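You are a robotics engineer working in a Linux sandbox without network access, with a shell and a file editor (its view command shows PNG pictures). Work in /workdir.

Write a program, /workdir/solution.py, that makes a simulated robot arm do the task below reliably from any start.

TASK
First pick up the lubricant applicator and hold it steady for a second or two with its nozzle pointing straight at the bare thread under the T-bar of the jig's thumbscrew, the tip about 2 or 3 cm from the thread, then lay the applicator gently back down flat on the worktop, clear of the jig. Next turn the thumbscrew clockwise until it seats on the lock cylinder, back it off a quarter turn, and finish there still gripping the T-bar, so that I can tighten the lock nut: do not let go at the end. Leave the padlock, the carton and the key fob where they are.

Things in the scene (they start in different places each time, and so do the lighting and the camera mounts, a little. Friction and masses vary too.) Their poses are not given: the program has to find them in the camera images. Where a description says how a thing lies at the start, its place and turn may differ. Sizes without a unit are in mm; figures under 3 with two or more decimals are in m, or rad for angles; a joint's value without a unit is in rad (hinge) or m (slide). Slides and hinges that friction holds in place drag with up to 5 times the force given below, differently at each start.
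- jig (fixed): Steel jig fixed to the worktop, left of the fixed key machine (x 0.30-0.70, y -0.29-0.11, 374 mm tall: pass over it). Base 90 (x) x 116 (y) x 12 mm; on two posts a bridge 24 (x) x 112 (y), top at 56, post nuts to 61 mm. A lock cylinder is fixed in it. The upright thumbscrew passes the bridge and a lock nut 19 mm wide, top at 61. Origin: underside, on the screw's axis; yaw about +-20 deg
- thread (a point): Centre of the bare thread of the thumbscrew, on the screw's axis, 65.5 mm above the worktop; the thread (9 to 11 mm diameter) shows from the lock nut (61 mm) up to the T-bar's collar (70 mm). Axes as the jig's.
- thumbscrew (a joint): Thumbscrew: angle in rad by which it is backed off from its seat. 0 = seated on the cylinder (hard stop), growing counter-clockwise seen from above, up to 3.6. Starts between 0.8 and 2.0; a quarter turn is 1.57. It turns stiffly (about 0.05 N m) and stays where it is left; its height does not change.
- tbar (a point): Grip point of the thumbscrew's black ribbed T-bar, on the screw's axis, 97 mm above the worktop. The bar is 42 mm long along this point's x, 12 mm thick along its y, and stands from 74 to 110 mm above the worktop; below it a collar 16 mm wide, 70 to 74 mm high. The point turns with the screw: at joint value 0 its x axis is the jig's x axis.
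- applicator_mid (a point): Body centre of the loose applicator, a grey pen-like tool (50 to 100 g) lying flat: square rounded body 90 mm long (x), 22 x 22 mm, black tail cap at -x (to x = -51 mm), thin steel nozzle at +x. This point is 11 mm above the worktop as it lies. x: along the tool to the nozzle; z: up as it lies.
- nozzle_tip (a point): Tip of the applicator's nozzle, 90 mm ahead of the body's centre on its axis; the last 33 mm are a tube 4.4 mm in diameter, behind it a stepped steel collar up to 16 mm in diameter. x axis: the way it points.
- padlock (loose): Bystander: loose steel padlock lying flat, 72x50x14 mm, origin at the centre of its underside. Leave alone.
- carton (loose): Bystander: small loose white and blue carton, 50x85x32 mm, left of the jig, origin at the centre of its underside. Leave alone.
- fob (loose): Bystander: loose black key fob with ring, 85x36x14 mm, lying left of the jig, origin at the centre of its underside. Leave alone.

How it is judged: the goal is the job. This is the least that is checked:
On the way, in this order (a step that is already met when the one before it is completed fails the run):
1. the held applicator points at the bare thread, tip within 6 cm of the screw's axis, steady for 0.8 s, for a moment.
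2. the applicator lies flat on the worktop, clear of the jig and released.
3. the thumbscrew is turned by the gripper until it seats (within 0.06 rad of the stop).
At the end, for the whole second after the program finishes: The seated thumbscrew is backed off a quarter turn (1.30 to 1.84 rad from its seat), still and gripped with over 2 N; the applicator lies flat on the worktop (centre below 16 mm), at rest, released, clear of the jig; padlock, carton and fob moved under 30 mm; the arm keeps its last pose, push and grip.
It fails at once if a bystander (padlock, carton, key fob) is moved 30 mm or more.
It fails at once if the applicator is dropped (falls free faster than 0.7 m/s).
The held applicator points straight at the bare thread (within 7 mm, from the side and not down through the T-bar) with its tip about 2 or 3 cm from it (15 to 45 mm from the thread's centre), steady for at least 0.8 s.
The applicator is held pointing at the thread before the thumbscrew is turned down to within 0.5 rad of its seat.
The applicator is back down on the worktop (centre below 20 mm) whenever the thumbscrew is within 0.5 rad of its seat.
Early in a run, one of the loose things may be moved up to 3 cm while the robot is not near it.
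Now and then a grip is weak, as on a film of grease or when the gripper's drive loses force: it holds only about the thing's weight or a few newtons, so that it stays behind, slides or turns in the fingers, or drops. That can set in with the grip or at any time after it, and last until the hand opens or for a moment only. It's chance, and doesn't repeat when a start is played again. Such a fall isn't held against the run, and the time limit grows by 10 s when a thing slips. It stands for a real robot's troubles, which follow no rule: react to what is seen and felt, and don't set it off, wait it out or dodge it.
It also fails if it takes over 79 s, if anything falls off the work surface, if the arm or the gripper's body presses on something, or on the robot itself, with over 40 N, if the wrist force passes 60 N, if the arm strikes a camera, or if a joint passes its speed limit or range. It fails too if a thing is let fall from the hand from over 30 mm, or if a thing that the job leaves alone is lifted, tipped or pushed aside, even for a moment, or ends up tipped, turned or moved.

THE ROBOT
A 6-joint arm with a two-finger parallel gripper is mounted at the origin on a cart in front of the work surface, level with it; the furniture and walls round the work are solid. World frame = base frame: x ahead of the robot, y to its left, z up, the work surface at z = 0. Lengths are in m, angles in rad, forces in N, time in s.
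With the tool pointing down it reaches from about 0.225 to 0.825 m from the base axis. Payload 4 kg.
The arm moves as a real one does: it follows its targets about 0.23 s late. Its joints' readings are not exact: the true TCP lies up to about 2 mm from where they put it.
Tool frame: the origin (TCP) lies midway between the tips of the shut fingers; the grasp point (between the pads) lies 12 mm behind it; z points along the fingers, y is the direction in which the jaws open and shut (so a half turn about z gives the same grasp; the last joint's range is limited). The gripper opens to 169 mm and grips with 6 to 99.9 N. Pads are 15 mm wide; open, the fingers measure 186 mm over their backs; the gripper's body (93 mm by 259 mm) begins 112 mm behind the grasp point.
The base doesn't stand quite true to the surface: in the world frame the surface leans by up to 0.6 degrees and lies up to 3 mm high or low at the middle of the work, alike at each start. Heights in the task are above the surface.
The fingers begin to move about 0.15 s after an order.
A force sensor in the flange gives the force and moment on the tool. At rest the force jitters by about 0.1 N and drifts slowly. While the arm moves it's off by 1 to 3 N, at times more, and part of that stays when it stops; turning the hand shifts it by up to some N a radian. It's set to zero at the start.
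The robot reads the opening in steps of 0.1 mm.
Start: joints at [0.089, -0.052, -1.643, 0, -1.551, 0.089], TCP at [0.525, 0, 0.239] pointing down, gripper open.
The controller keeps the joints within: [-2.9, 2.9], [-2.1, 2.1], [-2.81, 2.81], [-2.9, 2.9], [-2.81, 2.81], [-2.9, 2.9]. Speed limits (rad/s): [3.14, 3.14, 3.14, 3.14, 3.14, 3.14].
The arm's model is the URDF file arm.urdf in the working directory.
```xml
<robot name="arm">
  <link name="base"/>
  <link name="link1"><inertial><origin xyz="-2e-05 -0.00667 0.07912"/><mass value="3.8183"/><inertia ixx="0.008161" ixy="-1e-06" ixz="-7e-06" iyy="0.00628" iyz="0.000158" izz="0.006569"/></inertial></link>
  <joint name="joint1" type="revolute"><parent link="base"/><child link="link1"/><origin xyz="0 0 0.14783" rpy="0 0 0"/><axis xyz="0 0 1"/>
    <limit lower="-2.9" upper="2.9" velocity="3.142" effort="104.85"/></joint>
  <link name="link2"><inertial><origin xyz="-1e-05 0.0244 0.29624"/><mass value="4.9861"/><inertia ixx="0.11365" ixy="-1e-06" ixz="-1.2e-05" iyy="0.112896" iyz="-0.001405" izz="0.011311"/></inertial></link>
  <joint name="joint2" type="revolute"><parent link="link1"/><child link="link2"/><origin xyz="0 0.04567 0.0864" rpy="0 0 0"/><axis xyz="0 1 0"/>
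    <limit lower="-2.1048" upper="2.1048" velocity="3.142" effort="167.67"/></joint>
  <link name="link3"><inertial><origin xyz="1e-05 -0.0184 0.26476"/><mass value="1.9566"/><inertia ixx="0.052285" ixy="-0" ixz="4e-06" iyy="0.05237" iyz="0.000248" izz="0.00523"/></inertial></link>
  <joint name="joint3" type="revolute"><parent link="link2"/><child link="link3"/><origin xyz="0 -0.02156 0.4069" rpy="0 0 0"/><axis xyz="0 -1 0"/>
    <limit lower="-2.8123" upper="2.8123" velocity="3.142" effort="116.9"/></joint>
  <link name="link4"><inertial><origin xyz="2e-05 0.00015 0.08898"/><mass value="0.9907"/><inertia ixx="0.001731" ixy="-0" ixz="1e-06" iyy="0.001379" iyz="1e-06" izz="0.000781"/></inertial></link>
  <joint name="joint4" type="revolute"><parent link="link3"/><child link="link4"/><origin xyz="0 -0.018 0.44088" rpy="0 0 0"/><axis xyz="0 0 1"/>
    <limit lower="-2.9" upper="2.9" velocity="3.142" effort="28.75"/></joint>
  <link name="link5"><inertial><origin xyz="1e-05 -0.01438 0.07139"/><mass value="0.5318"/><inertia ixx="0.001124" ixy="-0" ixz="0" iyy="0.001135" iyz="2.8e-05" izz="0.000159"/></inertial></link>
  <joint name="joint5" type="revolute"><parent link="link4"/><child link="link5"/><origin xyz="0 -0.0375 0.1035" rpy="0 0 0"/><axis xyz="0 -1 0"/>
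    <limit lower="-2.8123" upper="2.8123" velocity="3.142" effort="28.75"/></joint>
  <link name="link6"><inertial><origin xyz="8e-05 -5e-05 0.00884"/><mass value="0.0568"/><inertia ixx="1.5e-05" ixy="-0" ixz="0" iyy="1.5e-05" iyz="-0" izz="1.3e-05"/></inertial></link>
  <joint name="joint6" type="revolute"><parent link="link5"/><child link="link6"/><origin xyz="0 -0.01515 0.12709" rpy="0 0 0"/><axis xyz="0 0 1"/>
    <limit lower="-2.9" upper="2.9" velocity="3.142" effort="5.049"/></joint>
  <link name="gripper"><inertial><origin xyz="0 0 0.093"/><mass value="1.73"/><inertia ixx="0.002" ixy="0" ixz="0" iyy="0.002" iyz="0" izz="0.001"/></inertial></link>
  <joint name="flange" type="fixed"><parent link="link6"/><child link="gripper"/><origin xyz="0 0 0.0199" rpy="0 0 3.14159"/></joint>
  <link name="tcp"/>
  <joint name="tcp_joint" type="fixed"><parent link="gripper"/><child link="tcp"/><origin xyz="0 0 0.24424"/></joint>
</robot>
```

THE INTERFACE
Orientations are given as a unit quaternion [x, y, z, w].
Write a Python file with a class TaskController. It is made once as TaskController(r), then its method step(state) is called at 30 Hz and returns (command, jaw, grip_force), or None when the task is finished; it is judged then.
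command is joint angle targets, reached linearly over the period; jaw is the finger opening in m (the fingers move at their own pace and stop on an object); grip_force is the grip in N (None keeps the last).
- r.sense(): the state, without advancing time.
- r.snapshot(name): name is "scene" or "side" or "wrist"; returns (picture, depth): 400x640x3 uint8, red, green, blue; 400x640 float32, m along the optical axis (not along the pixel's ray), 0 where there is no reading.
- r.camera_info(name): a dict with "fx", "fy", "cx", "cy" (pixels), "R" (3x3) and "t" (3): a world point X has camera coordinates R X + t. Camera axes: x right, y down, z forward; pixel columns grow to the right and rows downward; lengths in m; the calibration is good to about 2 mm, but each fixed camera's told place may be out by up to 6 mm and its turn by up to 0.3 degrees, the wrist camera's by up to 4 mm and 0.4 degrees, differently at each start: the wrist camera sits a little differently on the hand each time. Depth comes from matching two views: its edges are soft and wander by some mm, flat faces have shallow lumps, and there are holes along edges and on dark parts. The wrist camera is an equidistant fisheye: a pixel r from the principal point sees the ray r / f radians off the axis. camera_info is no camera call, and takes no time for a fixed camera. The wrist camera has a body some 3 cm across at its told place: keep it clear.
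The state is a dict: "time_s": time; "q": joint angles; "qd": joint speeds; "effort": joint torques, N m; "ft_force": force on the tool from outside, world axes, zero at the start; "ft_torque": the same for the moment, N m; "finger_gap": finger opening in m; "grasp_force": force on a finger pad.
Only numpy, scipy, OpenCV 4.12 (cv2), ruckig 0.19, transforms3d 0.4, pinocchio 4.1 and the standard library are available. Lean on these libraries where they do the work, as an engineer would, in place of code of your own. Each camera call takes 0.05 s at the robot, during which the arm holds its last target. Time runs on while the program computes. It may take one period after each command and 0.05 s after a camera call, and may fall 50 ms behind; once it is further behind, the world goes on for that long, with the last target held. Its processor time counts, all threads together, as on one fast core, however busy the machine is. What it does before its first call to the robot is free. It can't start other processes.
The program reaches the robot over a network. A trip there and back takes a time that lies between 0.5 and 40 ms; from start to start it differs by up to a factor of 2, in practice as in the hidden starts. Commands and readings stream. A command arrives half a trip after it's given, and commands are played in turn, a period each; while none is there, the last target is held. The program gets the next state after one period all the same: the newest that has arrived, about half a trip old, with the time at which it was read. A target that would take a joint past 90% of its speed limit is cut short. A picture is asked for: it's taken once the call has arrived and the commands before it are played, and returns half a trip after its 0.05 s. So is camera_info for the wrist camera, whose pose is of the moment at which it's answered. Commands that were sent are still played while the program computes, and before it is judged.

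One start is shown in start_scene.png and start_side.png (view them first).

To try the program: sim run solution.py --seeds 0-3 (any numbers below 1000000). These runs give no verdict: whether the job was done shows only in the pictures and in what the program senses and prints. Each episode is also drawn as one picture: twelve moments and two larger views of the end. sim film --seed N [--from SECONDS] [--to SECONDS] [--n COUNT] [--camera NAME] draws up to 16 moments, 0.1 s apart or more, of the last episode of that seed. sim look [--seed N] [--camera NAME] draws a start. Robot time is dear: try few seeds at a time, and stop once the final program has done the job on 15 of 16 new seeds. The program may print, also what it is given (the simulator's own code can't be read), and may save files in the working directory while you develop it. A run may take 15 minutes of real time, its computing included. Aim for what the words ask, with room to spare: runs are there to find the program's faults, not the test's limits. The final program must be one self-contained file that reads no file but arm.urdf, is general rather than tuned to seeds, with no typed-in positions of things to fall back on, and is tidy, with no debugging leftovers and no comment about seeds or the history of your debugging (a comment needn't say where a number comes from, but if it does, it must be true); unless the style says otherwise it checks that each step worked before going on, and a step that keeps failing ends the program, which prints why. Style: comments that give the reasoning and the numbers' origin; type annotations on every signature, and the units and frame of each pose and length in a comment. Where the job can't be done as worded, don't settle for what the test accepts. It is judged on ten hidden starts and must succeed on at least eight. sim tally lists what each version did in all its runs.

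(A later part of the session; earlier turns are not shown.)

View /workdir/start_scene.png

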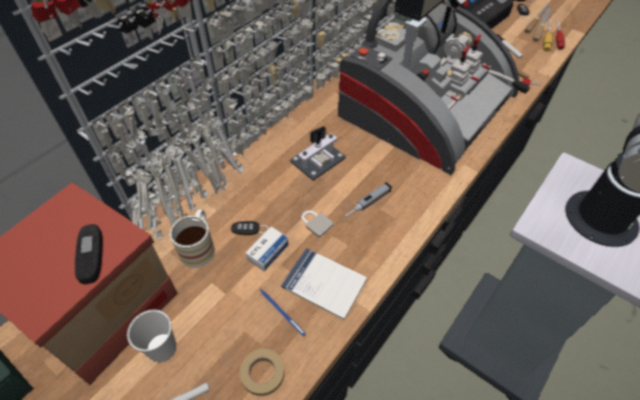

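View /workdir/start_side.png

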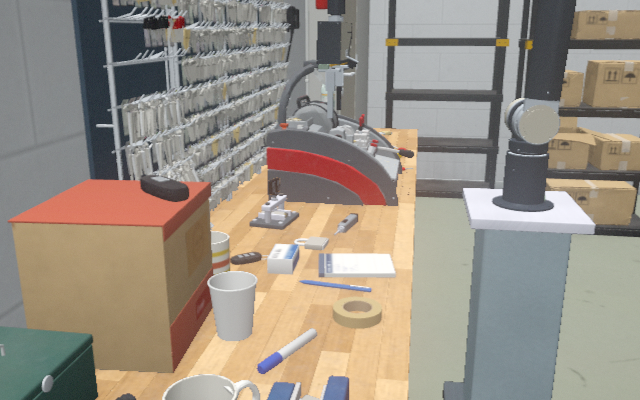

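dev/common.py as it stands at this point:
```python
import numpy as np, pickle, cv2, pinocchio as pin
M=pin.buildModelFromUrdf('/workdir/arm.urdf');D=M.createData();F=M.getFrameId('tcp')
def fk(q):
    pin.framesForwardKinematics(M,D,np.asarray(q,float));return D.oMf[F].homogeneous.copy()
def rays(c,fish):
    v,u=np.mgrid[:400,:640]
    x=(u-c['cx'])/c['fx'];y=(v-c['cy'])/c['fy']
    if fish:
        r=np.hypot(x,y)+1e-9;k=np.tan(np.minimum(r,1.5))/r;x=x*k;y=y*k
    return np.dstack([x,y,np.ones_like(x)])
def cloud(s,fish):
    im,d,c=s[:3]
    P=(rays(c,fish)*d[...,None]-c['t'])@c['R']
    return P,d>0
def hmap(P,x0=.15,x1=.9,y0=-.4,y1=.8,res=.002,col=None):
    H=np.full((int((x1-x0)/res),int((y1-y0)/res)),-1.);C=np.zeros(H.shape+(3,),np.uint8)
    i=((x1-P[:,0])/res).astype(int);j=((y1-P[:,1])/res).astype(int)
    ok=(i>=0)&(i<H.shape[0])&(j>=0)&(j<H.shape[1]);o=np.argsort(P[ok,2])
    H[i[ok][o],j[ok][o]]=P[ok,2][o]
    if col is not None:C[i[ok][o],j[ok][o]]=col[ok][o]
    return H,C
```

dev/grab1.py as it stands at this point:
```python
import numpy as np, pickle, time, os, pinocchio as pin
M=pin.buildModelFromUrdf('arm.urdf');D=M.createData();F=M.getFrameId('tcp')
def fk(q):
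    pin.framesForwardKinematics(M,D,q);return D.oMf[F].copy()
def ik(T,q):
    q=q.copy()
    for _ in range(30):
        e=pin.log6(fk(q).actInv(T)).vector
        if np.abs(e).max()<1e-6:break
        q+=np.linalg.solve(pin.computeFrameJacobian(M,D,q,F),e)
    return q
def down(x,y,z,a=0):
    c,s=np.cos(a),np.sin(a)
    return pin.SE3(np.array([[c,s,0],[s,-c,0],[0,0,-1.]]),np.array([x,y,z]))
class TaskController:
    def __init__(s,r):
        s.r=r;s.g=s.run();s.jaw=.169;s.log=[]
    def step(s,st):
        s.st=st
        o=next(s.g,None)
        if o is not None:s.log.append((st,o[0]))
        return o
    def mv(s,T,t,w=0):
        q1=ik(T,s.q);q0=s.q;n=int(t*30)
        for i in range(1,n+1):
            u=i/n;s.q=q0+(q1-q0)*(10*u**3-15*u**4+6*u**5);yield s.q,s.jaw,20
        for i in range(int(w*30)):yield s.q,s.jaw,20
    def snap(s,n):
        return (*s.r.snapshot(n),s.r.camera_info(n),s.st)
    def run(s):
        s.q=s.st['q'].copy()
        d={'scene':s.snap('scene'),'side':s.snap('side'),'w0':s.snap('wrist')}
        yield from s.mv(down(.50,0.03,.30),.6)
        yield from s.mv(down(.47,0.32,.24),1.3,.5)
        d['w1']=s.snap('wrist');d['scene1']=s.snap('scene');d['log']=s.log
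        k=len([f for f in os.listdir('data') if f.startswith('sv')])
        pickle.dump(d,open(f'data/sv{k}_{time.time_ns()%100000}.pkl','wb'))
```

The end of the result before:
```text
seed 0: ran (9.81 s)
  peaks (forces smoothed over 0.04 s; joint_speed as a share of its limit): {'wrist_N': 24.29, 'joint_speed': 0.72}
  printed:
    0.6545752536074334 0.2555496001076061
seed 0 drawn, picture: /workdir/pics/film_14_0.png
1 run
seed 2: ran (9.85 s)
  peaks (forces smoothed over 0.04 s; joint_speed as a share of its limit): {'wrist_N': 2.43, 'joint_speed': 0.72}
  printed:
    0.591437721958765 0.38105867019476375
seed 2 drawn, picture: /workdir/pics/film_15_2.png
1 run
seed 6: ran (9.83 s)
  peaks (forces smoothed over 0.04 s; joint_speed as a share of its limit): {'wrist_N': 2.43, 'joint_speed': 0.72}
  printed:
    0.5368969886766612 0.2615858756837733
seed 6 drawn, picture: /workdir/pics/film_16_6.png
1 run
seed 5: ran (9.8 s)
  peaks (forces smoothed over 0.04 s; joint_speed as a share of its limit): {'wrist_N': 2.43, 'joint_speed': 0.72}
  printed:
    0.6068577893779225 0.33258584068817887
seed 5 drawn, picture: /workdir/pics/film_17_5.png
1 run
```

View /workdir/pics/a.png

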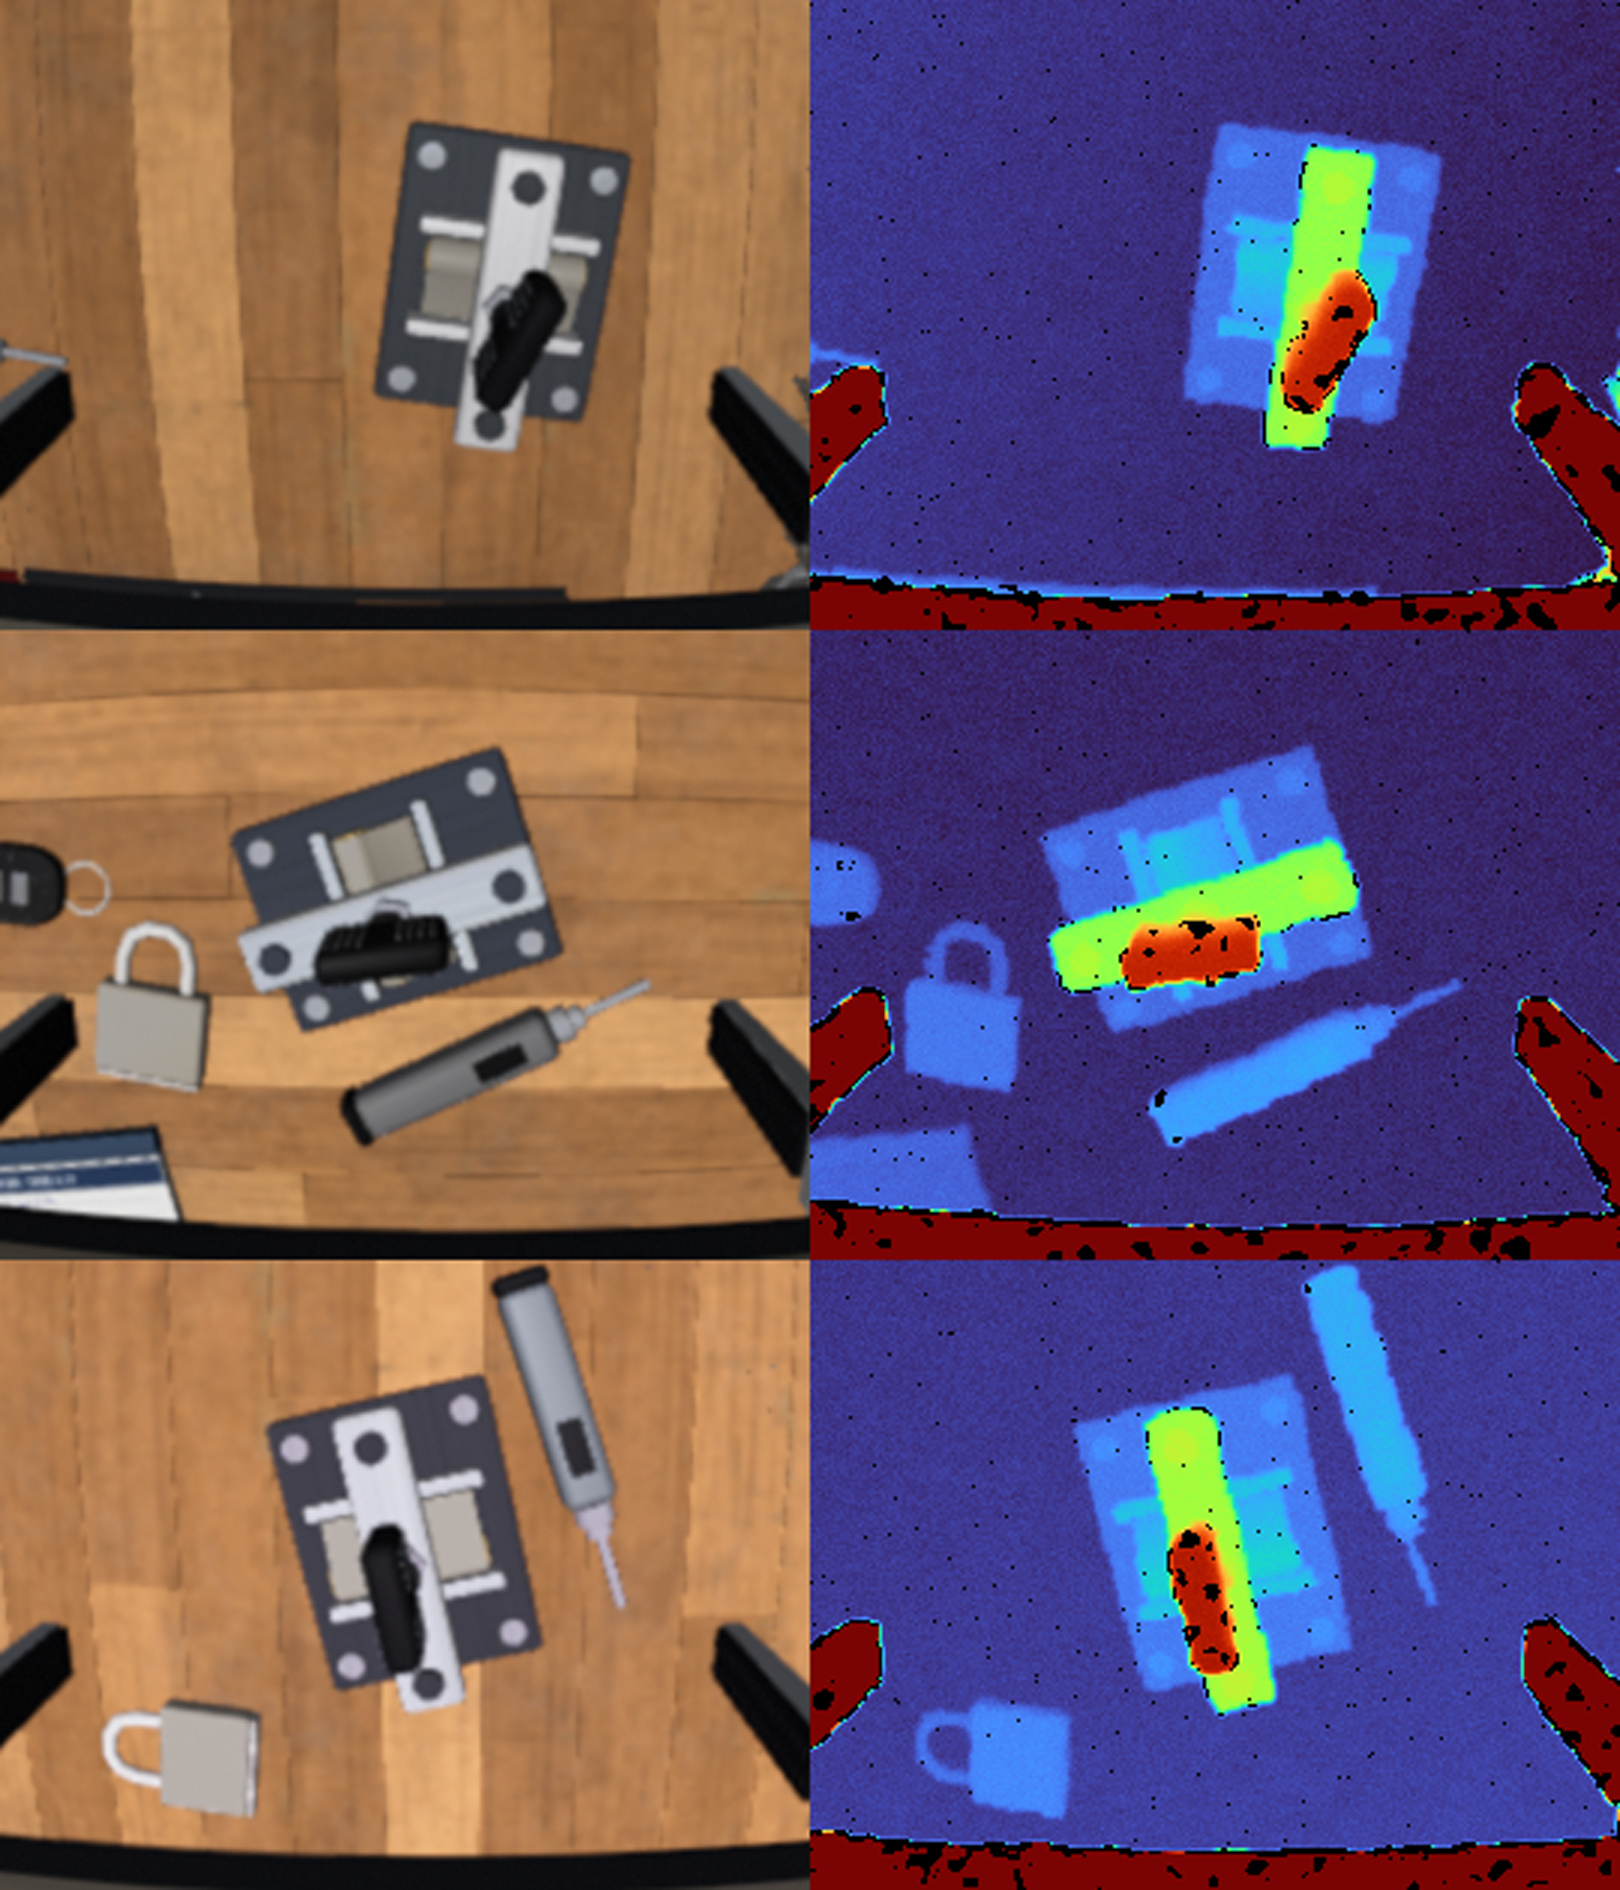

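```bash
cd /workdir/dev; cat > f.py <<'E'
from common import *
np.set_printoptions(linewidth=220,precision=3,suppress=True)
d=pickle.load(open(f'../data/cu0.pkl','rb'))
for st,q in d['log']:
    if np.linalg.norm(st['ft_force'])>5:
        T=fk(st['q']);print(round(st['time_s'],2),T[:3,3],round(np.arctan2(T[1,0],T[0,0]),2),st['ft_force'],st['ft_torque'],st['finger_gap'])
for s in (0,2,5,6):
  d=pickle.load(open(f'../data/cu{s}.pkl','rb'))
  for n in 'ac':
    P,ok=cloud(d[n],1);P=P[ok]
    print(s,n,[ (np.percentile(P[k,0],[1,10,50])*1000).round() for z in(.1,.15,.2,.25,.3) if (k:=(P[:,0]>.765)&(np.abs(P[:,2]-z)<.025)&(P[:,1]>.15)&(P[:,1]<.4)).any()])
d=pickle.load(open(f'../data/cu0.pkl','rb'))
cv2.imwrite('../pics/a.png',np.vstack([np.hstack([d[n][0][...,::-1] for n in m]) for m in('ab',('c','w1'))]))
E
python3 f.py
```

View /workdir/pics/a.png

```text
3.36 [0.536 0.301 0.207] 0.63 [-5.087 -2.16  -0.867] [-0.005  0.194  0.045] 0.16897
3.39 [0.542 0.299 0.204] 0.69 [-6.585 -0.99   0.478] [0.    0.197 0.039] 0.16897
3.42 [0.547 0.296 0.2  ] 0.75 [-6.267 -0.838  0.959] [-0.024  0.18   0.048] 0.16897
3.46 [0.553 0.294 0.197] 0.81 [-5.363  0.106  0.511] [0.025 0.192 0.038] 0.16897
3.49 [0.558 0.291 0.193] 0.87 [-5.732  0.442 -1.483] [-0.011  0.221  0.057] 0.16897
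3.52 [0.564 0.289 0.189] 0.93 [-4.684 -1.111 -1.628] [-0.023  0.208  0.05 ] 0.16897
3.56 [0.57  0.286 0.186] 0.99 [-4.811 -4.507 -1.371] [-0.081  0.202  0.056] 0.16897
3.59 [0.575 0.284 0.182] 1.05 [-6.853 -1.151 -0.622] [-0.068  0.182  0.093] 0.16897
3.62 [0.58  0.281 0.179] 1.11 [-7.243 -2.772 -2.641] [-0.057  0.176  0.058] 0.16897
3.66 [0.585 0.278 0.176] 1.16 [-7.766 -3.307 -1.547] [-0.081  0.207  0.069] 0.16897
3.69 [0.589 0.275 0.172] 1.21 [-7.294 -3.889 -0.347] [-0.09   0.224  0.078] 0.16897
3.73 [0.594 0.273 0.169] 1.26 [-8.652 -3.167 -0.426] [-0.092  0.221  0.077] 0.16897
3.76 [0.598 0.27  0.167] 1.3 [-6.119 -3.616  0.821] [-0.098  0.216  0.086] 0.16897
3.79 [0.602 0.267 0.164] 1.34 [-6.047 -7.095 -0.11 ] [-0.359  0.109  0.075] 0.16897
3.83 [0.605 0.265 0.162] 1.38 [-5.89  -3.825 -0.429] [-0.102  0.234  0.09 ] 0.16897
3.86 [0.607 0.263 0.16 ] 1.41 [-6.959 -4.274 -0.702] [-0.166  0.225  0.088] 0.16897
3.89 [0.61  0.262 0.158] 1.44 [-6.604 -4.319 -1.539] [-0.159  0.21   0.084] 0.16897
3.92 [0.612 0.26  0.156] 1.47 [-8.406 -3.87  -1.145] [-0.15   0.255  0.088] 0.16897
3.96 [0.614 0.259 0.155] 1.49 [-7.885 -4.02  -0.747] [-0.169  0.242  0.092] 0.16897
3.99 [0.615 0.258 0.154] 1.51 [-8.    -3.601  0.512] [-0.169  0.256  0.077] 0.16897
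4.03 [0.616 0.257 0.153] 1.52 [-7.833 -3.476 -0.432] [-0.153  0.226  0.073] 0.16897
4.06 [0.617 0.257 0.152] 1.53 [-7.61  -4.597  0.354] [-0.16   0.244  0.07 ] 0.16897
4.09 [0.618 0.256 0.151] 1.54 [-7.542 -4.785 -0.455] [-0.158  0.244  0.068] 0.16897
4.12 [0.619 0.256 0.151] 1.55 [-7.358 -6.118 -0.591] [-0.193  0.235  0.076] 0.16897
4.16 [0.619 0.255 0.151] 1.55 [-7.559 -5.711 -0.459] [-0.153  0.254  0.067] 0.16897
4.19 [0.619 0.255 0.151] 1.56 [-7.78  -5.034 -0.465] [-0.159  0.265  0.056] 0.16897
4.22 [0.62  0.255 0.151] 1.56 [-7.268 -5.092 -0.165] [-0.159  0.247  0.062] 0.16897
4.26 [0.62  0.255 0.15 ] 1.56 [-6.984 -5.392 -0.158] [-0.174  0.235  0.07 ] 0.16897
4.29 [0.62  0.255 0.15 ] 1.57 [-7.701 -4.79  -0.565] [-0.165  0.253  0.066] 0.16897
4.33 [0.62  0.255 0.15 ] 1.57 [-7.979 -4.869 -0.971] [-0.165  0.27   0.065] 0.16897
4.36 [0.62  0.255 0.15 ] 1.57 [-7.893 -4.959 -1.23 ] [-0.176  0.271  0.067] 0.16897
4.39 [0.62  0.256 0.15 ] 1.57 [-8.195 -5.025 -1.01 ] [-0.176  0.272  0.063] 0.16897
4.42 [0.62  0.256 0.15 ] 1.57 [-8.196 -4.911 -0.993] [-0.171  0.266  0.061] 0.16897
4.46 [0.62  0.256 0.15 ] 1.57 [-7.651 -5.016 -0.883] [-0.173  0.264  0.062] 0.16897
4.49 [0.62  0.256 0.15 ] 1.57 [-7.855 -4.857 -0.815] [-0.18   0.261  0.068] 0.16897
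4.53 [0.62  0.256 0.15 ] 1.57 [-7.796 -4.905 -0.382] [-0.181  0.268  0.067] 0.16897
4.56 [0.62  0.256 0.15 ] 1.57 [-7.558 -4.751 -0.646] [-0.176  0.269  0.063] 0.16897
4.77 [0.619 0.257 0.15 ] 1.57 [-8.41  -5.482 -0.559] [-0.174  0.286  0.054] 0.16897
4.8 [0.62  0.257 0.15 ] 1.57 [-8.225 -5.022 -0.739] [-0.171  0.283  0.066] 0.16897
4.83 [0.62  0.257 0.15 ] 1.57 [-8.144 -5.152 -0.549] [-0.166  0.27   0.067] 0.16897
4.87 [0.62  0.256 0.15 ] 1.57 [-8.214 -5.397 -0.384] [-0.18   0.279  0.071] 0.16897
4.9 [0.62  0.256 0.15 ] 1.57 [-8.004 -5.043 -0.603] [-0.171  0.288  0.076] 0.16897
4.93 [0.62  0.256 0.15 ] 1.57 [-7.815 -4.409 -0.611] [-0.163  0.27   0.071] 0.16897
4.97 [0.62  0.256 0.15 ] 1.57 [-8.173 -4.939 -0.47 ] [-0.17   0.286  0.079] 0.16897
5.0 [0.62  0.256 0.15 ] 1.56 [-8.161 -5.214 -0.681] [-0.177  0.281  0.089] 0.16897
5.03 [0.62  0.256 0.15 ] 1.55 [-7.737 -5.087 -0.495] [-0.158  0.279  0.094] 0.16897
5.07 [0.619 0.255 0.15 ] 1.54 [-7.67  -5.396 -1.154] [-0.139  0.273  0.112] 0.16897
5.1 [0.619 0.255 0.15 ] 1.53 [-13.755  -5.061  -0.633] [-0.202  0.742  0.301] 0.16897
5.13 [0.618 0.256 0.15 ] 1.51 [-20.355  -1.514  -1.396] [0.086 0.8   0.776] 0.16897
5.17 [0.617 0.257 0.15 ] 1.49 [-26.241  -2.636  -0.241] [0.039 0.86  0.935] 0.16897
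5.2 [0.617 0.257 0.15 ] 1.46 [-28.874  -0.89   -0.851] [0.047 0.926 1.043] 0.16897
5.23 [0.616 0.258 0.15 ] 1.42 [-30.303   0.427  -0.157] [0.094 0.98  1.037] 0.16897
5.27 [0.615 0.258 0.15 ] 1.38 [-30.054   0.332   0.094] [0.118 1.024 0.926] 0.16897
5.3 [0.615 0.258 0.15 ] 1.33 [-25.358   1.561  -1.445] [0.152 0.905 0.664] 0.16897
5.33 [0.616 0.258 0.15 ] 1.27 [-14.847  -1.486  -0.941] [-0.033  0.586  0.25 ] 0.16897
5.37 [0.617 0.258 0.15 ] 1.21 [-7.569 -2.873  0.347] [-0.097  0.24   0.064] 0.16897
5.4 [0.618 0.257 0.15 ] 1.15 [-7.895 -1.856 -2.351] [-0.128  0.209  0.081] 0.16897
5.43 [0.619 0.257 0.15 ] 1.08 [-4.537 -1.873 -1.252] [-0.025 -0.031  0.083] 0.16897
5.47 [0.62  0.256 0.15 ] 1.01 [-7.457 -1.72  -0.057] [-0.049  0.225  0.066] 0.16897
5.5 [0.62  0.256 0.15 ] 0.94 [-7.304 -2.395 -0.397] [-0.058  0.202  0.053] 0.16897
5.53 [0.62  0.256 0.15 ] 0.86 [-5.294 -1.587  0.374] [-0.046  0.187  0.056] 0.16897
5.57 [0.62  0.255 0.15 ] 0.79 [-6.075 -2.092  0.788] [-0.043  0.176  0.046] 0.16897
5.6 [0.62  0.255 0.15 ] 0.71 [-5.313  0.208  0.535] [0.007 0.171 0.043] 0.16897
5.63 [0.62  0.255 0.15 ] 0.64 [-5.963  0.63  -0.199] [-0.01   0.163  0.034] 0.16897
7.52 [0.62  0.255 0.15 ] -0.93 [ 4.703 -3.124 -0.457] [-0.107 -0.144 -0.042] 0.16897
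7.55 [0.62  0.255 0.15 ] -1.0 [ 5.538 -2.871 -0.634] [-0.098 -0.14  -0.04 ] 0.16897
7.58 [0.62  0.255 0.15 ] -1.07 [ 6.287 -4.263 -1.485] [-0.163 -0.174 -0.048] 0.16897
7.65 [0.618 0.255 0.15 ] -1.19 [-16.111  -3.419  -1.195] [-0.149  0.841  1.17 ] 0.16897
7.68 [0.616 0.256 0.15 ] -1.24 [-21.696   1.663   0.305] [0.237 0.95  1.086] 0.16897
7.72 [0.616 0.258 0.15 ] -1.3 [-20.454   1.967  -0.73 ] [0.193 0.887 0.932] 0.16897
7.75 [0.615 0.258 0.15 ] -1.34 [-19.118   0.412  -0.264] [0.122 0.821 0.718] 0.16897
7.78 [0.615 0.258 0.15 ] -1.38 [-11.456   0.029  -1.003] [0.092 0.54  0.414] 0.16897
7.82 [0.616 0.258 0.15 ] -1.42 [-4.897 -4.165 -0.604] [-0.173  0.264  0.134] 0.16897
7.88 [0.617 0.257 0.15 ] -1.48 [ 1.437 -4.93   0.848] [-0.137  0.051 -0.01 ] 0.16897
7.92 [0.617 0.257 0.15 ] -1.5 [ 3.221 -4.566  0.004] [-0.176 -0.014 -0.047] 0.16897
7.95 [0.618 0.257 0.15 ] -1.51 [ 3.512 -6.679  0.042] [-0.222 -0.083 -0.053] 0.16897
7.98 [0.618 0.256 0.15 ] -1.53 [ 4.133 -7.672 -0.051] [-0.249 -0.18  -0.065] 0.16897
8.02 [0.619 0.256 0.15 ] -1.54 [ 4.779 -7.648 -0.244] [-0.244 -0.181 -0.097] 0.16897
8.05 [0.619 0.256 0.15 ] -1.55 [ 5.239 -6.422 -0.554] [-0.224 -0.182 -0.045] 0.16897
8.08 [0.619 0.256 0.15 ] -1.55 [ 5.366 -6.47  -0.212] [-0.212 -0.175 -0.083] 0.16897
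8.12 [0.619 0.256 0.15 ] -1.56 [ 4.857 -6.762 -0.031] [-0.228 -0.171 -0.063] 0.16897
8.15 [0.619 0.256 0.15 ] -1.56 [ 4.679 -7.078 -0.136] [-0.23  -0.172 -0.054] 0.16897
8.18 [0.619 0.256 0.15 ] -1.56 [ 4.961 -7.081 -0.209] [-0.237 -0.169 -0.052] 0.16897
8.22 [0.62  0.256 0.15 ] -1.57 [ 4.532 -7.159  0.171] [-0.239 -0.159 -0.058] 0.16897
8.25 [0.62  0.255 0.15 ] -1.57 [ 4.61  -7.687  0.207] [-0.245 -0.147 -0.055] 0.16897
8.28 [0.62  0.255 0.15 ] -1.57 [ 4.477 -7.256 -0.046] [-0.24  -0.134 -0.062] 0.16897
8.32 [0.62  0.255 0.15 ] -1.57 [ 4.347 -7.273  0.305] [-0.248 -0.146 -0.052] 0.16897
8.35 [0.62  0.255 0.15 ] -1.57 [ 3.94  -7.707  0.629] [-0.246 -0.106 -0.057] 0.16897
8.38 [0.62  0.255 0.15 ] -1.57 [ 3.813 -7.262  0.356] [-0.238 -0.088 -0.062] 0.16897
0 a [array([771., 779., 799.]), array([772., 782., 800.]), array([774., 786., 801.]), array([777., 782., 795.]), array([766., 778., 801.])]
0 c [array([769., 777., 794.]), array([768., 778., 796.]), array([772., 779., 796.]), array([773., 780., 789.]), array([766., 767., 775.])]
2 a [array([770., 778., 799.]), array([772., 780., 799.]), array([771., 780., 799.]), array([773., 785., 798.]), array([766., 768., 800.])]
2 c [array([768., 775., 794.]), array([768., 778., 795.]), array([772., 781., 796.]), array([771., 775., 784.])]
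5 a [array([772., 781., 800.]), array([771., 782., 800.]), array([771., 782., 801.]), array([774., 786., 799.]), array([766., 775., 800.])]
5 c [array([770., 777., 795.]), array([769., 781., 796.]), array([772., 782., 796.]), array([774., 779., 786.]), array([766., 766., 768.])]
6 a [array([772., 780., 799.]), array([773., 782., 801.]), array([773., 785., 800.]), array([778., 783., 790.])]
6 c [array([769., 776., 793.]), array([767., 776., 795.]), array([769., 776., 789.]), array([774., 782., 798.])]
```

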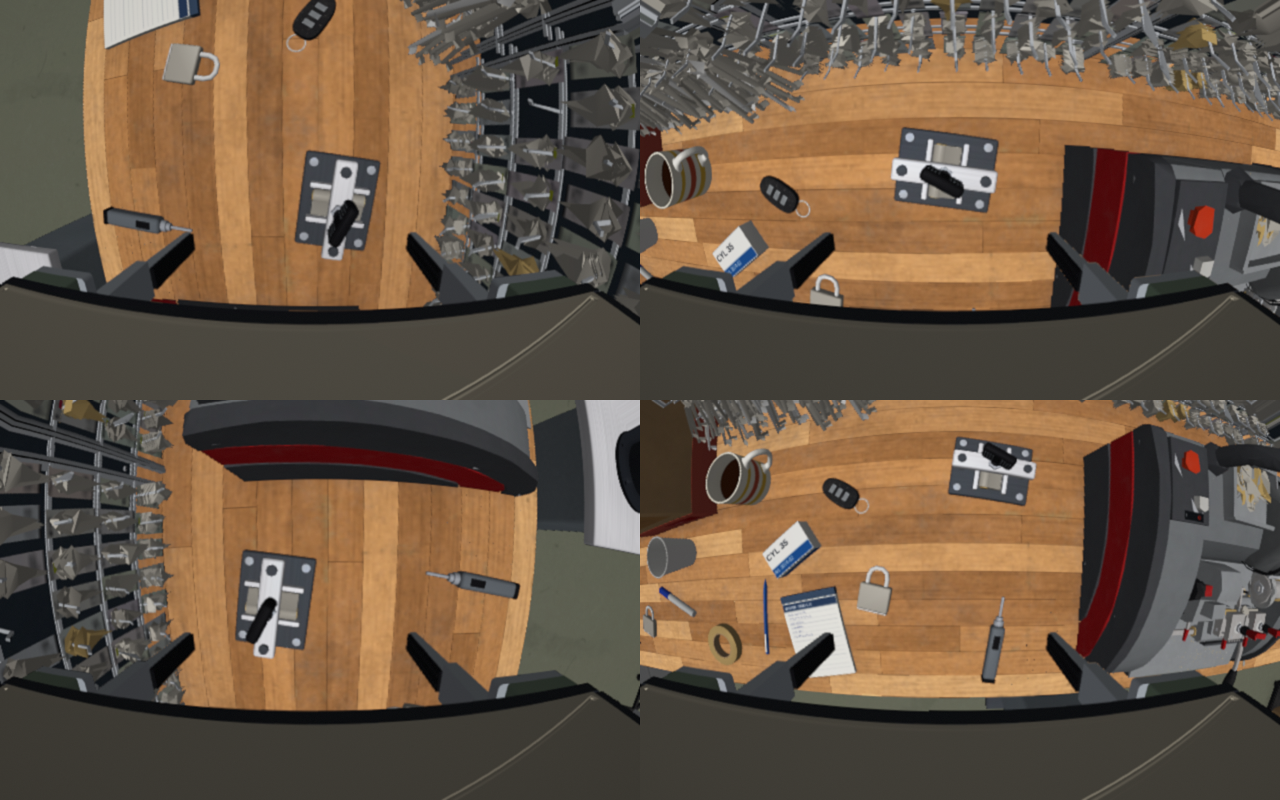

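```bash
cd /workdir; python3 - <<'E'
s=open('dev/grab1.py').read()
s=s[:s.index("        d={'scene'")]+'''        s.jaw=0.03
        yield from s.mv(down(.50,0.03,.30),.6)
        yield from s.mv(down(.50,0.32,.24),1.2)
        yield from s.mv(down(.60,0.36,.15,np.pi/2),1.4)
        for y,z in((.36,.15),(.36,.09),(.36,.04),(.40,.09),(.30,.125),(.24,.125)):
            yield from s.mv(down(.61,y,z,np.pi/2),.9,.6)
            f0=s.st['ft_force'].copy();t0=s.st['ft_torque'].copy();x=.61
            while x<.665:
                x+=.0005;s.q=ik(down(x,y,z,np.pi/2),s.q);yield s.q,s.jaw,20
                if f0[0]-s.st['ft_force'][0]>7:break
            p=fk(s.st['q']).translation;f=s.st['ft_force']-f0;t=s.st['ft_torque']-t0
            print(y,z,'front',round(p[0]+.1295,4),'cmd',round(x,4),f.round(1),t.round(2),'zc',round(z+.244+t[1]/f[0],3))
            yield from s.mv(down(.61,y,z,np.pi/2),.6)
        pickle.dump({'log':s.log},open(f'data/tmp.pkl','wb'))
'''
open('dev/probe.py','w').write(s)
E
sim run dev/probe.py --seeds 6
```

```text
seed 6: ran (22.97 s)
  peaks (forces smoothed over 0.04 s; joint_speed as a share of its limit): {'wrist_N': 32.04, 'joint_speed': 0.64}
  printed:
    0.36 0.15 front 0.7492 cmd 0.625 [-9.2 -0.6  2.9] [-0.1  0.8 -0.1] zc 0.307
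    0.36 0.09 front 0.7492 cmd 0.6245 [-8.8  0.2  1.9] [-0.05  0.71 -0.22] zc 0.253
    0.36 0.04 front 0.7492 cmd 0.6245 [-7.3 -0.4  1.6] [-0.04  0.68 -0.22] zc 0.191
    0.4 0.09 front 0.7491 cmd 0.625 [-8.6  0.6  2.5] [-0.11  0.73 -0.28] zc 0.25
    0.3 0.125 front 0.7491 cmd 0.6245 [-8.5  1.   2.3] [-0.06  0.69 -0.21] zc 0.288
    0.24 0.125 front 0.749 cmd 0.6245 [-9.4 -1.5  1.3] [-0.1   0.76 -0.3 ] zc 0.288
seed 6 drawn, picture: /workdir/pics/film_18_6.png
1 run
```

```bash
cd /workdir; python3 - <<'E'
s=open('dev/grab1.py').read()
s=s[:s.index("        d={'scene'")]+'''        s.jaw=0.0
        yield from s.mv(down(.50,0.03,.30),.6)
        yield from s.mv(down(.50,0.14,.28),.7)
        def probe(p,a,d,L):
            p=np.array(p);d=np.array(d,float)
            yield from s.mv(down(*p,a),1.,.5)
            f0=s.st['ft_force'].copy();t0=s.st['ft_torque'].copy();x=0;hit=False
            while x<L:
                x+=.0005;s.q=ik(down(*(p+d*x),a),s.q);yield s.q,s.jaw,20
                if (f0-s.st['ft_force'])@d>5.5:hit=True;break
            e=fk(s.st['q']).translation;f=s.st['ft_force']-f0;t=s.st['ft_torque']-t0
            print(p,hit,e.round(4),f.round(1),t.round(2))
            s.q=ik(down(*(e-d*.003),a),s.q)
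            yield from s.mv(down(*p,a),.7)
        for x in(.66,.58,.50):
            yield from probe((x,.095,.235),.6,(0,0,-1),.06)
        yield from probe((.43,.095,.225),.6,(0,0,-1),.085)
        yield from probe((.37,.095,.215),.6,(0,0,-1),.115)
        yield from s.mv(down(.37,0.27,.215),.9)
        yield from probe((.37,.26,.02),0,(0,-1,0),.035)
        yield from probe((.50,.26,.03),0,(0,-1,0),.035)
        yield from s.mv(down(.50,0.20,.20,1.),1.)
        yield from probe((.60,.20,.03),1.57,(0,-1,0),.06)
'''
open('dev/probe.py','w').write(s)
E
sim run dev/probe.py --seeds 7
```

```text
seed 7: stopped at 2.67 s: the arm or the gripper's body pressed on something with over 40 N (gripper body/arm wrist3 on key_rack_3_c0) (2.67 s)
  peaks (forces smoothed over 0.04 s; joint_speed as a share of its limit): {'wrist_N': 40.48, 'joint_speed': 0.4}
seed 7 drawn, picture: /workdir/pics/film_19_7.png
1 run
```

```bash
cd /workdir; sed -i 's/for x in(.66,.58,.50):/for x in(.50,.595):/; s/(x,.095,.235),.6/(x,.095,.235),1.3/; s/down(.50,0.14,.28),.7/down(.50,0.14,.28,1.),1./; s/(.43,.095,.225),.6/(.43,.095,.235),1.3/; s/(.37,.095,.215),.6/(.37,.095,.225),1.3/; s/(.37,0.27,.215),.9/(.37,0.27,.225,1.),.9/;s/down(.50,0.20,.20,1.)/down(.50,0.26,.15,1.)/' dev/probe.py; sim run dev/probe.py --seeds 7
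```

```text
seed 7: ran (46.18 s)
  peaks (forces smoothed over 0.04 s; joint_speed as a share of its limit): {'wrist_N': 11.49, 'joint_speed': 0.53}
  printed:
    [0.5   0.095 0.235] True [0.5001 0.095  0.1826] [-0.8 -0.4  6.8] [-0.07  0.25 -0.01]
    [0.595 0.095 0.235] True [0.595  0.095  0.1997] [ 0.1 -0.9  7.5] [0.06 0.   0.01]
    [0.43  0.095 0.235] False [0.43   0.095  0.1535] [-0.2  0.7  0. ] [-0.01 -0.02 -0.  ]
    [0.37  0.095 0.225] False [0.37   0.095  0.1136] [ 0.2 -0.   0.1] [-0. -0. -0.]
    [0.37 0.26 0.02] False [0.37   0.2285 0.02  ] [-0.3 -0.4 -0.2] [-0.02  0.01 -0.01]
    [0.5  0.26 0.03] True [0.5006 0.2386 0.0302] [2.  7.9 0.3] [ 1.   -0.05 -0.13]
    [0.6  0.2  0.03] True [0.6002 0.1722 0.0301] [0.2 6.8 0.8] [ 0.75 -0.01 -0.01]
seed 7 drawn, picture: /workdir/pics/film_20_7.png
1 run
```

```bash
cd /workdir/dev; cat > g.py <<'E'
from common import *
from scipy.optimize import least_squares
from scipy import ndimage
np.set_printoptions(linewidth=220,precision=2,suppress=True)
def plane(P):
    k=(np.abs(P[:,2])<.012)&(P[:,0]>.3)&(P[:,0]<.72)&(P[:,1]>.14)&(P[:,1]<.5);P=P[k]
    A=np.c_[P[:,0],P[:,1],np.ones(len(P))];k=np.ones(len(P),bool)
    for t in(.005,.003,.002,.002):
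        c=np.linalg.lstsq(A[k],P[k,2],rcond=None)[0];r=P[:,2]-A@c;k=np.abs(r)<t
    return c
def proj(c,X):
    Y=X@c['R'].T+c['t'];r=np.hypot(Y[...,0],Y[...,1]);k=np.arctan2(r,Y[...,2])/r
    return c['cx']+c['fx']*k*Y[...,0],c['cy']+c['fy']*k*Y[...,1]
def fing(s):
    P,ok=cloud(s,1);T=fk(s[3]['q']);Q=((P-T[:3,3])@T[:3,:3])[ok];g=s[3]['finger_gap']/2;o=[]
    for sg in(1,-1):
        k=(np.abs(Q[:,1]*sg-g)<.012)&(Q[:,2]>-.055)&(Q[:,2]<-.012)&(np.abs(Q[:,0])<.016);q=Q[k].copy();q[:,1]=q[:,1]*sg-g
        x=np.percentile(q[:,0],80);y=np.percentile(q[:,1],25)
        for _ in range(3):
            x=np.median(q[(q[:,1]>y+.002)&(q[:,0]>x-.002),0]);y=np.median(q[(q[:,0]<x-.002)&(q[:,1]<y+.002),1])
        o+=[x-.0075,y*sg]
    return np.array(o)*1000
def jig(s):
    P,ok=cloud(s,1);c=plane(P[ok]);P=P[ok];h=P[:,2]-P[:,:2]@c[:2]-c[2]
    reg=(P[:,0]>.48)&(P[:,0]<.72)&(P[:,1]>.16)&(P[:,1]<.46)
    t=np.median(P[reg&(h>.098)&(h<.115),:2],0)
    k=(np.linalg.norm(P[:,:2]-t,axis=1)<.07)&(np.abs(h-.056)<.002);B=P[k,:2]
    u=np.linalg.svd(B-B.mean(0),full_matrices=0)[2][1];a=np.arctan(u[1]/u[0]);p=np.r_[t,a]
    bh=np.median(h[k])
    W=s[0][...,0].astype(np.float32)-s[0][...,2];C=-s[2]['R'].T@s[2]['t']
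    L=[];N=[]
    for sg in(1,-1):
        for v in np.linspace(-.052,.052,27):L.append((sg*.045,v));N.append((sg,0))
        for v in np.r_[np.linspace(-.04,-.02,8),np.linspace(.02,.04,8)]:L.append((v,sg*.058));N.append((0,sg))
    L=np.array(L);N=np.array(N)
    for w in(.009,.004,.003):
        R=np.array([[np.cos(p[2]),-np.sin(p[2])],[np.sin(p[2]),np.cos(p[2])]]);r=L@R.T;n=N@R.T;E=r+p[:2]
        z=np.where(((C[:2]-E)*n).sum(1)>0,0,.012)+E@c[:2]+c[2]
        o=np.linspace(-w,w,25);X=np.dstack([E[:,None]+n[:,None]*o[None,:,None],np.repeat(z[:,None],25,1)])
        u,v=proj(s[2],X);pr=ndimage.map_coordinates(W,[v,u],order=1)
        g=np.maximum(np.diff(pr,axis=1),0)**2;d=g@((o[1:]+o[:-1])/2)/(g.sum(1)+1e-9);k=pr[:,-1]-pr[:,0]>30
        A=np.c_[n,r[:,0]*n[:,1]-r[:,1]*n[:,0],np.abs(N)]
        x=least_squares(lambda x:A[k]@x-d[k],np.zeros(5),loss='soft_l1',f_scale=.0003).x;p=p+x[:3]
    k=(np.linalg.norm(P[:,:2]-p[:2],axis=1)<.03)&(h>.104)&(h<.12);B=P[k,:2]
    u=np.linalg.svd(B-B.mean(0),full_matrices=0)[2][0]
    return p,x[3:]*1000,(B.mean(0)-p[:2])*1000,(np.arctan2(u[1],u[0])-p[2])%np.pi,bh,np.percentile(h[k],80),c
if __name__=='__main__':
  for s in(0,2,5,6):
    d=pickle.load(open(f'../data/cu{s}.pkl','rb'))
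    print(s,'w0',fing(d['w0']))
    for n in('w1','a','a2','b','c'):
        f=fing(d[n]);p,gr,tb,th,bh,ht,c=jig(d[n]);T=fk(d[n][3]['q']);e=T[:2,:2]@((f[:2]+f[2:])/2)
        print(s,n,f,'raw',p[:2]*1000,'cor',p[:2]*1000-e,np.degrees(p[2]).round(1),gr,tb,round(th,2),round(bh*1e3,1),round(ht*1e3,1),c[:2]*1e3,round((c@[*p[:2],1])*1e3,1))
E
python3 g.py
cat > h.py <<'E'
from g import *
im=np.zeros((900,1400,3),np.uint8)
d=pickle.load(open('../data/cu2.pkl','rb'));A=[]
for n in('a','b','c'):
    P,ok=cloud(d[n],1);c=plane(P[ok]);p=jig(d[n])[0];col=d[n][0][ok];P=P[ok];P[:,2]-=P[:,:2]@c[:2]+c[2]
    R=np.array([[np.cos(p[2]),-np.sin(p[2])],[np.sin(p[2]),np.cos(p[2])]]);L=(P[:,:2]-p[:2])@R
    k=(L[:,0]<-.055)&(L[:,0]>-.12)&(np.abs(L[:,1]+.02)<.075)&(P[:,2]>.017)&(P[:,2]<.03);m=P[k,:2].mean(0);V=np.linalg.svd(P[k,:2]-m,full_matrices=0)[2]
    V[0]*=-np.sign(V[0,1]);V[1]=[-V[0,1],V[0,0]]
    Q=np.c_[(P[:,:2]-m)@V.T,P[:,2]]*1000;k=(np.abs(Q[:,1])<16)&(np.abs(Q[:,0]-20)<80)&(Q[:,2]<30)&(Q[:,2]>-3);Q=Q[k];cc=[(0,0,255),(0,255,0),(255,200,0)]['abc'.index(n)]
    k=np.abs(Q[:,1])<4;im[(250-Q[k,2]*8).astype(int),(Q[k,0]*8+500).astype(int)]=cc
    k=np.abs(Q[:,0]+20)<20;im[(850-Q[k,2]*16).astype(int),(Q[k,1]*16+300).astype(int)]=cc
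    k=(np.linalg.norm(L,axis=1)<.03)&(P[:,2]>.06)&(P[:,2]<.12);a=p[2]+jig(d[n])[3];B=(P[k,:2]-p[:2])@np.array([[np.cos(a),-np.sin(a)],[np.sin(a),np.cos(a)]])*1000
    im[(850-(P[k,2]*1000-60)*8).astype(int),(B[:,0]*6+800).astype(int)]=cc;im[(850-(P[k,2]*1000-60)*8).astype(int),(B[:,1]*6+1200).astype(int)]=cc
cv2.imwrite('../pics/a.png',cv2.dilate(im,np.ones((2,2))))
E
python3 h.py
```

View /workdir/pics/a.png

```text
0 w0 [-2.3   2.97 -2.68  2.52]
0 w1 [-2.33  2.73 -2.8   2.46] raw [654.65 253.95] cor [657.21 256.54] -8.0 [-0.9  -0.62] [-0.19 -0.06] 1.18 56.1 110.3 [-6.91 10.11] -2.1
0 a [-1.62  2.82 -2.11  2.3 ] raw [659.09 253.23] cor [656.53 255.1 ] -8.0 [-0.57 -0.87] [0.54 1.44] 1.18 56.0 110.2 [-11.72   3.64] -0.9
0 a2 [-1.32  2.46 -1.85  2.22] raw [659.19 252.9 ] cor [656.85 254.48] -8.0 [-0.58 -0.86] [1.11 1.68] 1.21 55.9 110.1 [-11.85   3.85] -0.9
0 b [-2.43  2.92 -2.69  2.68] raw [655.7  253.38] cor [658.26 256.18] -8.0 [-0.63 -0.69] [ 1.42 -0.78] 1.2 56.0 110.4 [-7.17 11.13] -0.8
0 c [-2.48  2.97 -2.62  2.51] raw [656.28 257.29] cor [659.02 254.74] -8.0 [-0.56 -0.95] [-1.61 -2.88] 1.17 56.0 110.3 [0.7  6.13] -0.4
2 w0 [-3.41  2.57 -2.86  2.59]
2 w1 [-3.37  2.22 -2.92  2.28] raw [592.37 381.83] cor [595.52 384.08] 17.6 [-0.82 -0.9 ] [-0.43  0.3 ] 1.44 55.9 110.2 [-5.6   1.66] -1.9
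2 a [-3.32  2.59 -2.89  2.5 ] raw [598.5  383.15] cor [595.95 386.25] 17.6 [-0.74 -0.89] [0.21 2.6 ] 1.38 55.8 110.1 [-3.39  4.25] -1.3
2 a2 [-3.4   2.63 -2.73  2.63] raw [598.47 383.2 ] cor [595.84 386.26] 17.6 [-0.74 -0.94] [0.48 0.12] 1.4 55.8 110.1 [-3.33  4.39] -1.3
2 b [-3.13  2.44 -2.78  2.31] raw [593.25 382.68] cor [596.2  385.05] 17.5 [-0.99 -0.86] [ 1.47 -0.04] 1.4 55.9 110.0 [-5.7  1.9] -1.3
2 c [-3.26  2.57 -2.76  2.36] raw [592.82 387.93] cor [595.28 384.92] 17.6 [-0.75 -1.03] [ 0.28 -2.25] 1.38 55.9 110.0 [-8.07  4.01] -1.3
5 w0 [1.97 2.99 2.53 2.07]
5 w1 [2.09 2.78 2.65 1.89] raw [607.79 334.31] cor [605.43 336.65] -26.0 [-0.55 -0.68] [-0.21 -1.22] 1.32 56.1 110.7 [-5.35  4.47] -5.2
5 a [2.87 2.67 3.06 1.82] raw [607.65 340.98] cor [605.4  338.01] -26.0 [-0.6  -0.82] [0.6  0.33] 1.3 56.1 110.6 [-6.02  4.86] -4.2
5 a2 [2.54 2.75 2.9  1.96] raw [608.13 340.17] cor [605.77 337.45] -26.1 [-0.59 -0.83] [0.85 0.53] 1.29 56.1 110.6 [-5.92  4.96] -4.2
5 b [2.1  3.08 2.59 2.03] raw [608.46 335.18] cor [606.11 337.74] -26.1 [-0.95 -0.71] [ 1.83 -1.31] 1.33 56.1 110.6 [-5.48  4.81] -4.2
5 c [2.29 2.97 2.55 2.03] raw [603.15 334.53] cor [605.65 336.95] -26.0 [-0.56 -0.87] [-0.08 -1.79] 1.31 56.1 110.6 [-5.34  4.18] -4.2
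6 w0 [-0.33  2.82 -0.51  3.33]
6 w1 [-0.51  2.79 -0.52  2.69] raw [535.5  262.76] cor [536.02 265.49] 12.7 [-0.69 -0.87] [ 1.2  -0.74] 1.58 55.9 110.1 [-7.85  6.76] 1.5
6 a [ 0.08  2.63 -0.05  2.69] raw [539.01 264.7 ] cor [536.35 264.69] 12.8 [-0.68 -0.98] [0.83 0.76] 1.6 55.9 110.0 [-8.44  2.52] 2.0
6 a2 [0.5  2.6  0.08 2.49] raw [539.08 264.64] cor [536.53 264.34] 12.7 [-0.67 -1.  ] [0.82 1.2 ] 1.56 55.8 110.0 [-8.54  2.72] 2.0
6 b [-0.45  2.87 -0.43  2.98] raw [536.49 262.16] cor [536.92 265.08] 12.7 [-1.04 -0.97] [ 1.93 -1.07] 1.54 55.9 110.0 [-7.76  7.4 ] 2.1
6 c [-0.39  2.85 -0.37  3.01] raw [534.54 264.88] cor [537.47 264.5 ] 12.7 [-0.69 -1.08] [ 0.23 -2.21] 1.55 55.8 110.0 [-2.73  6.7 ] 2.1
```

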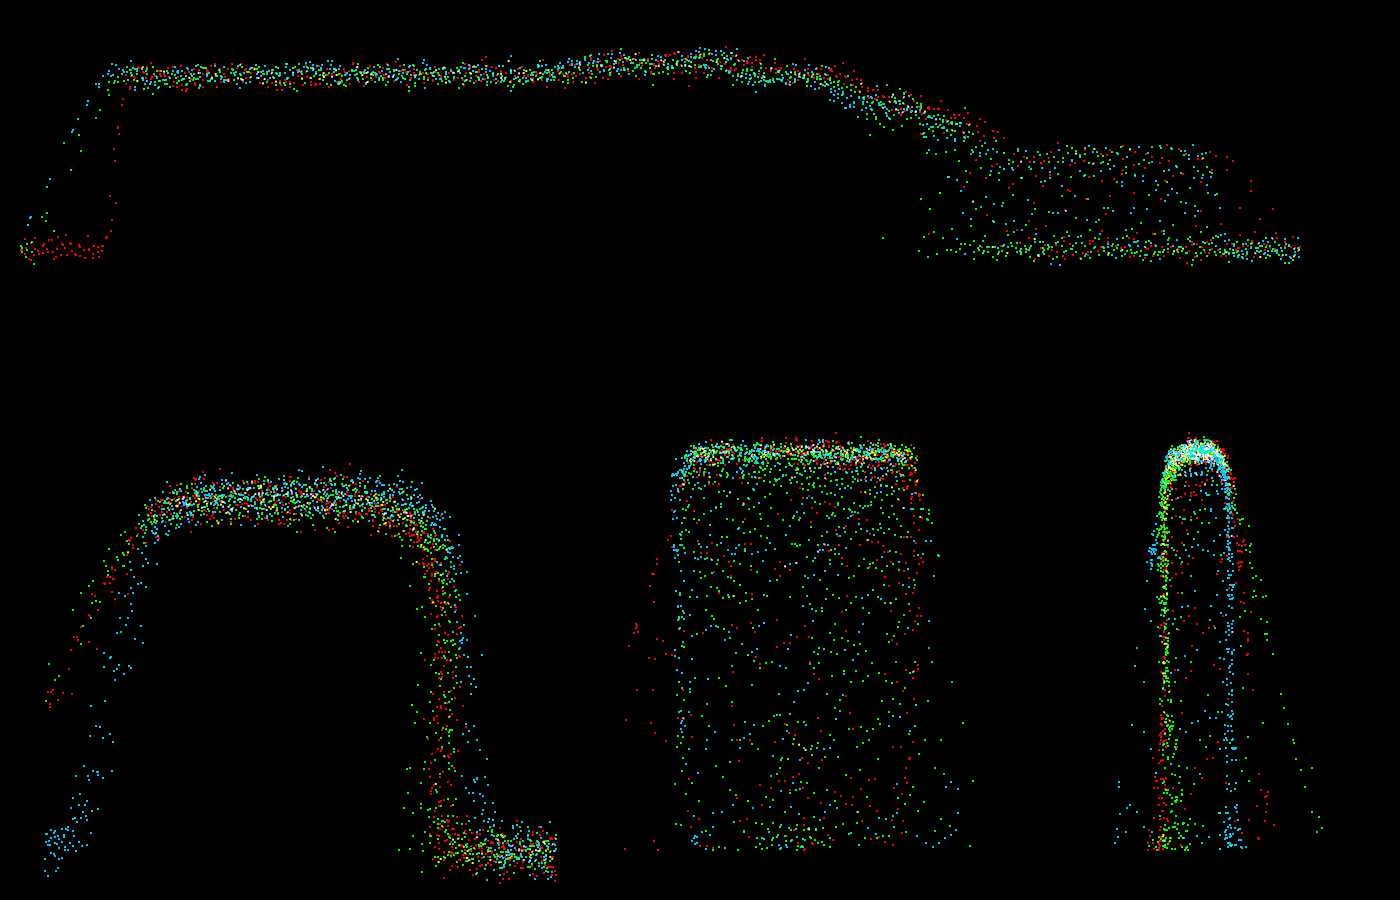

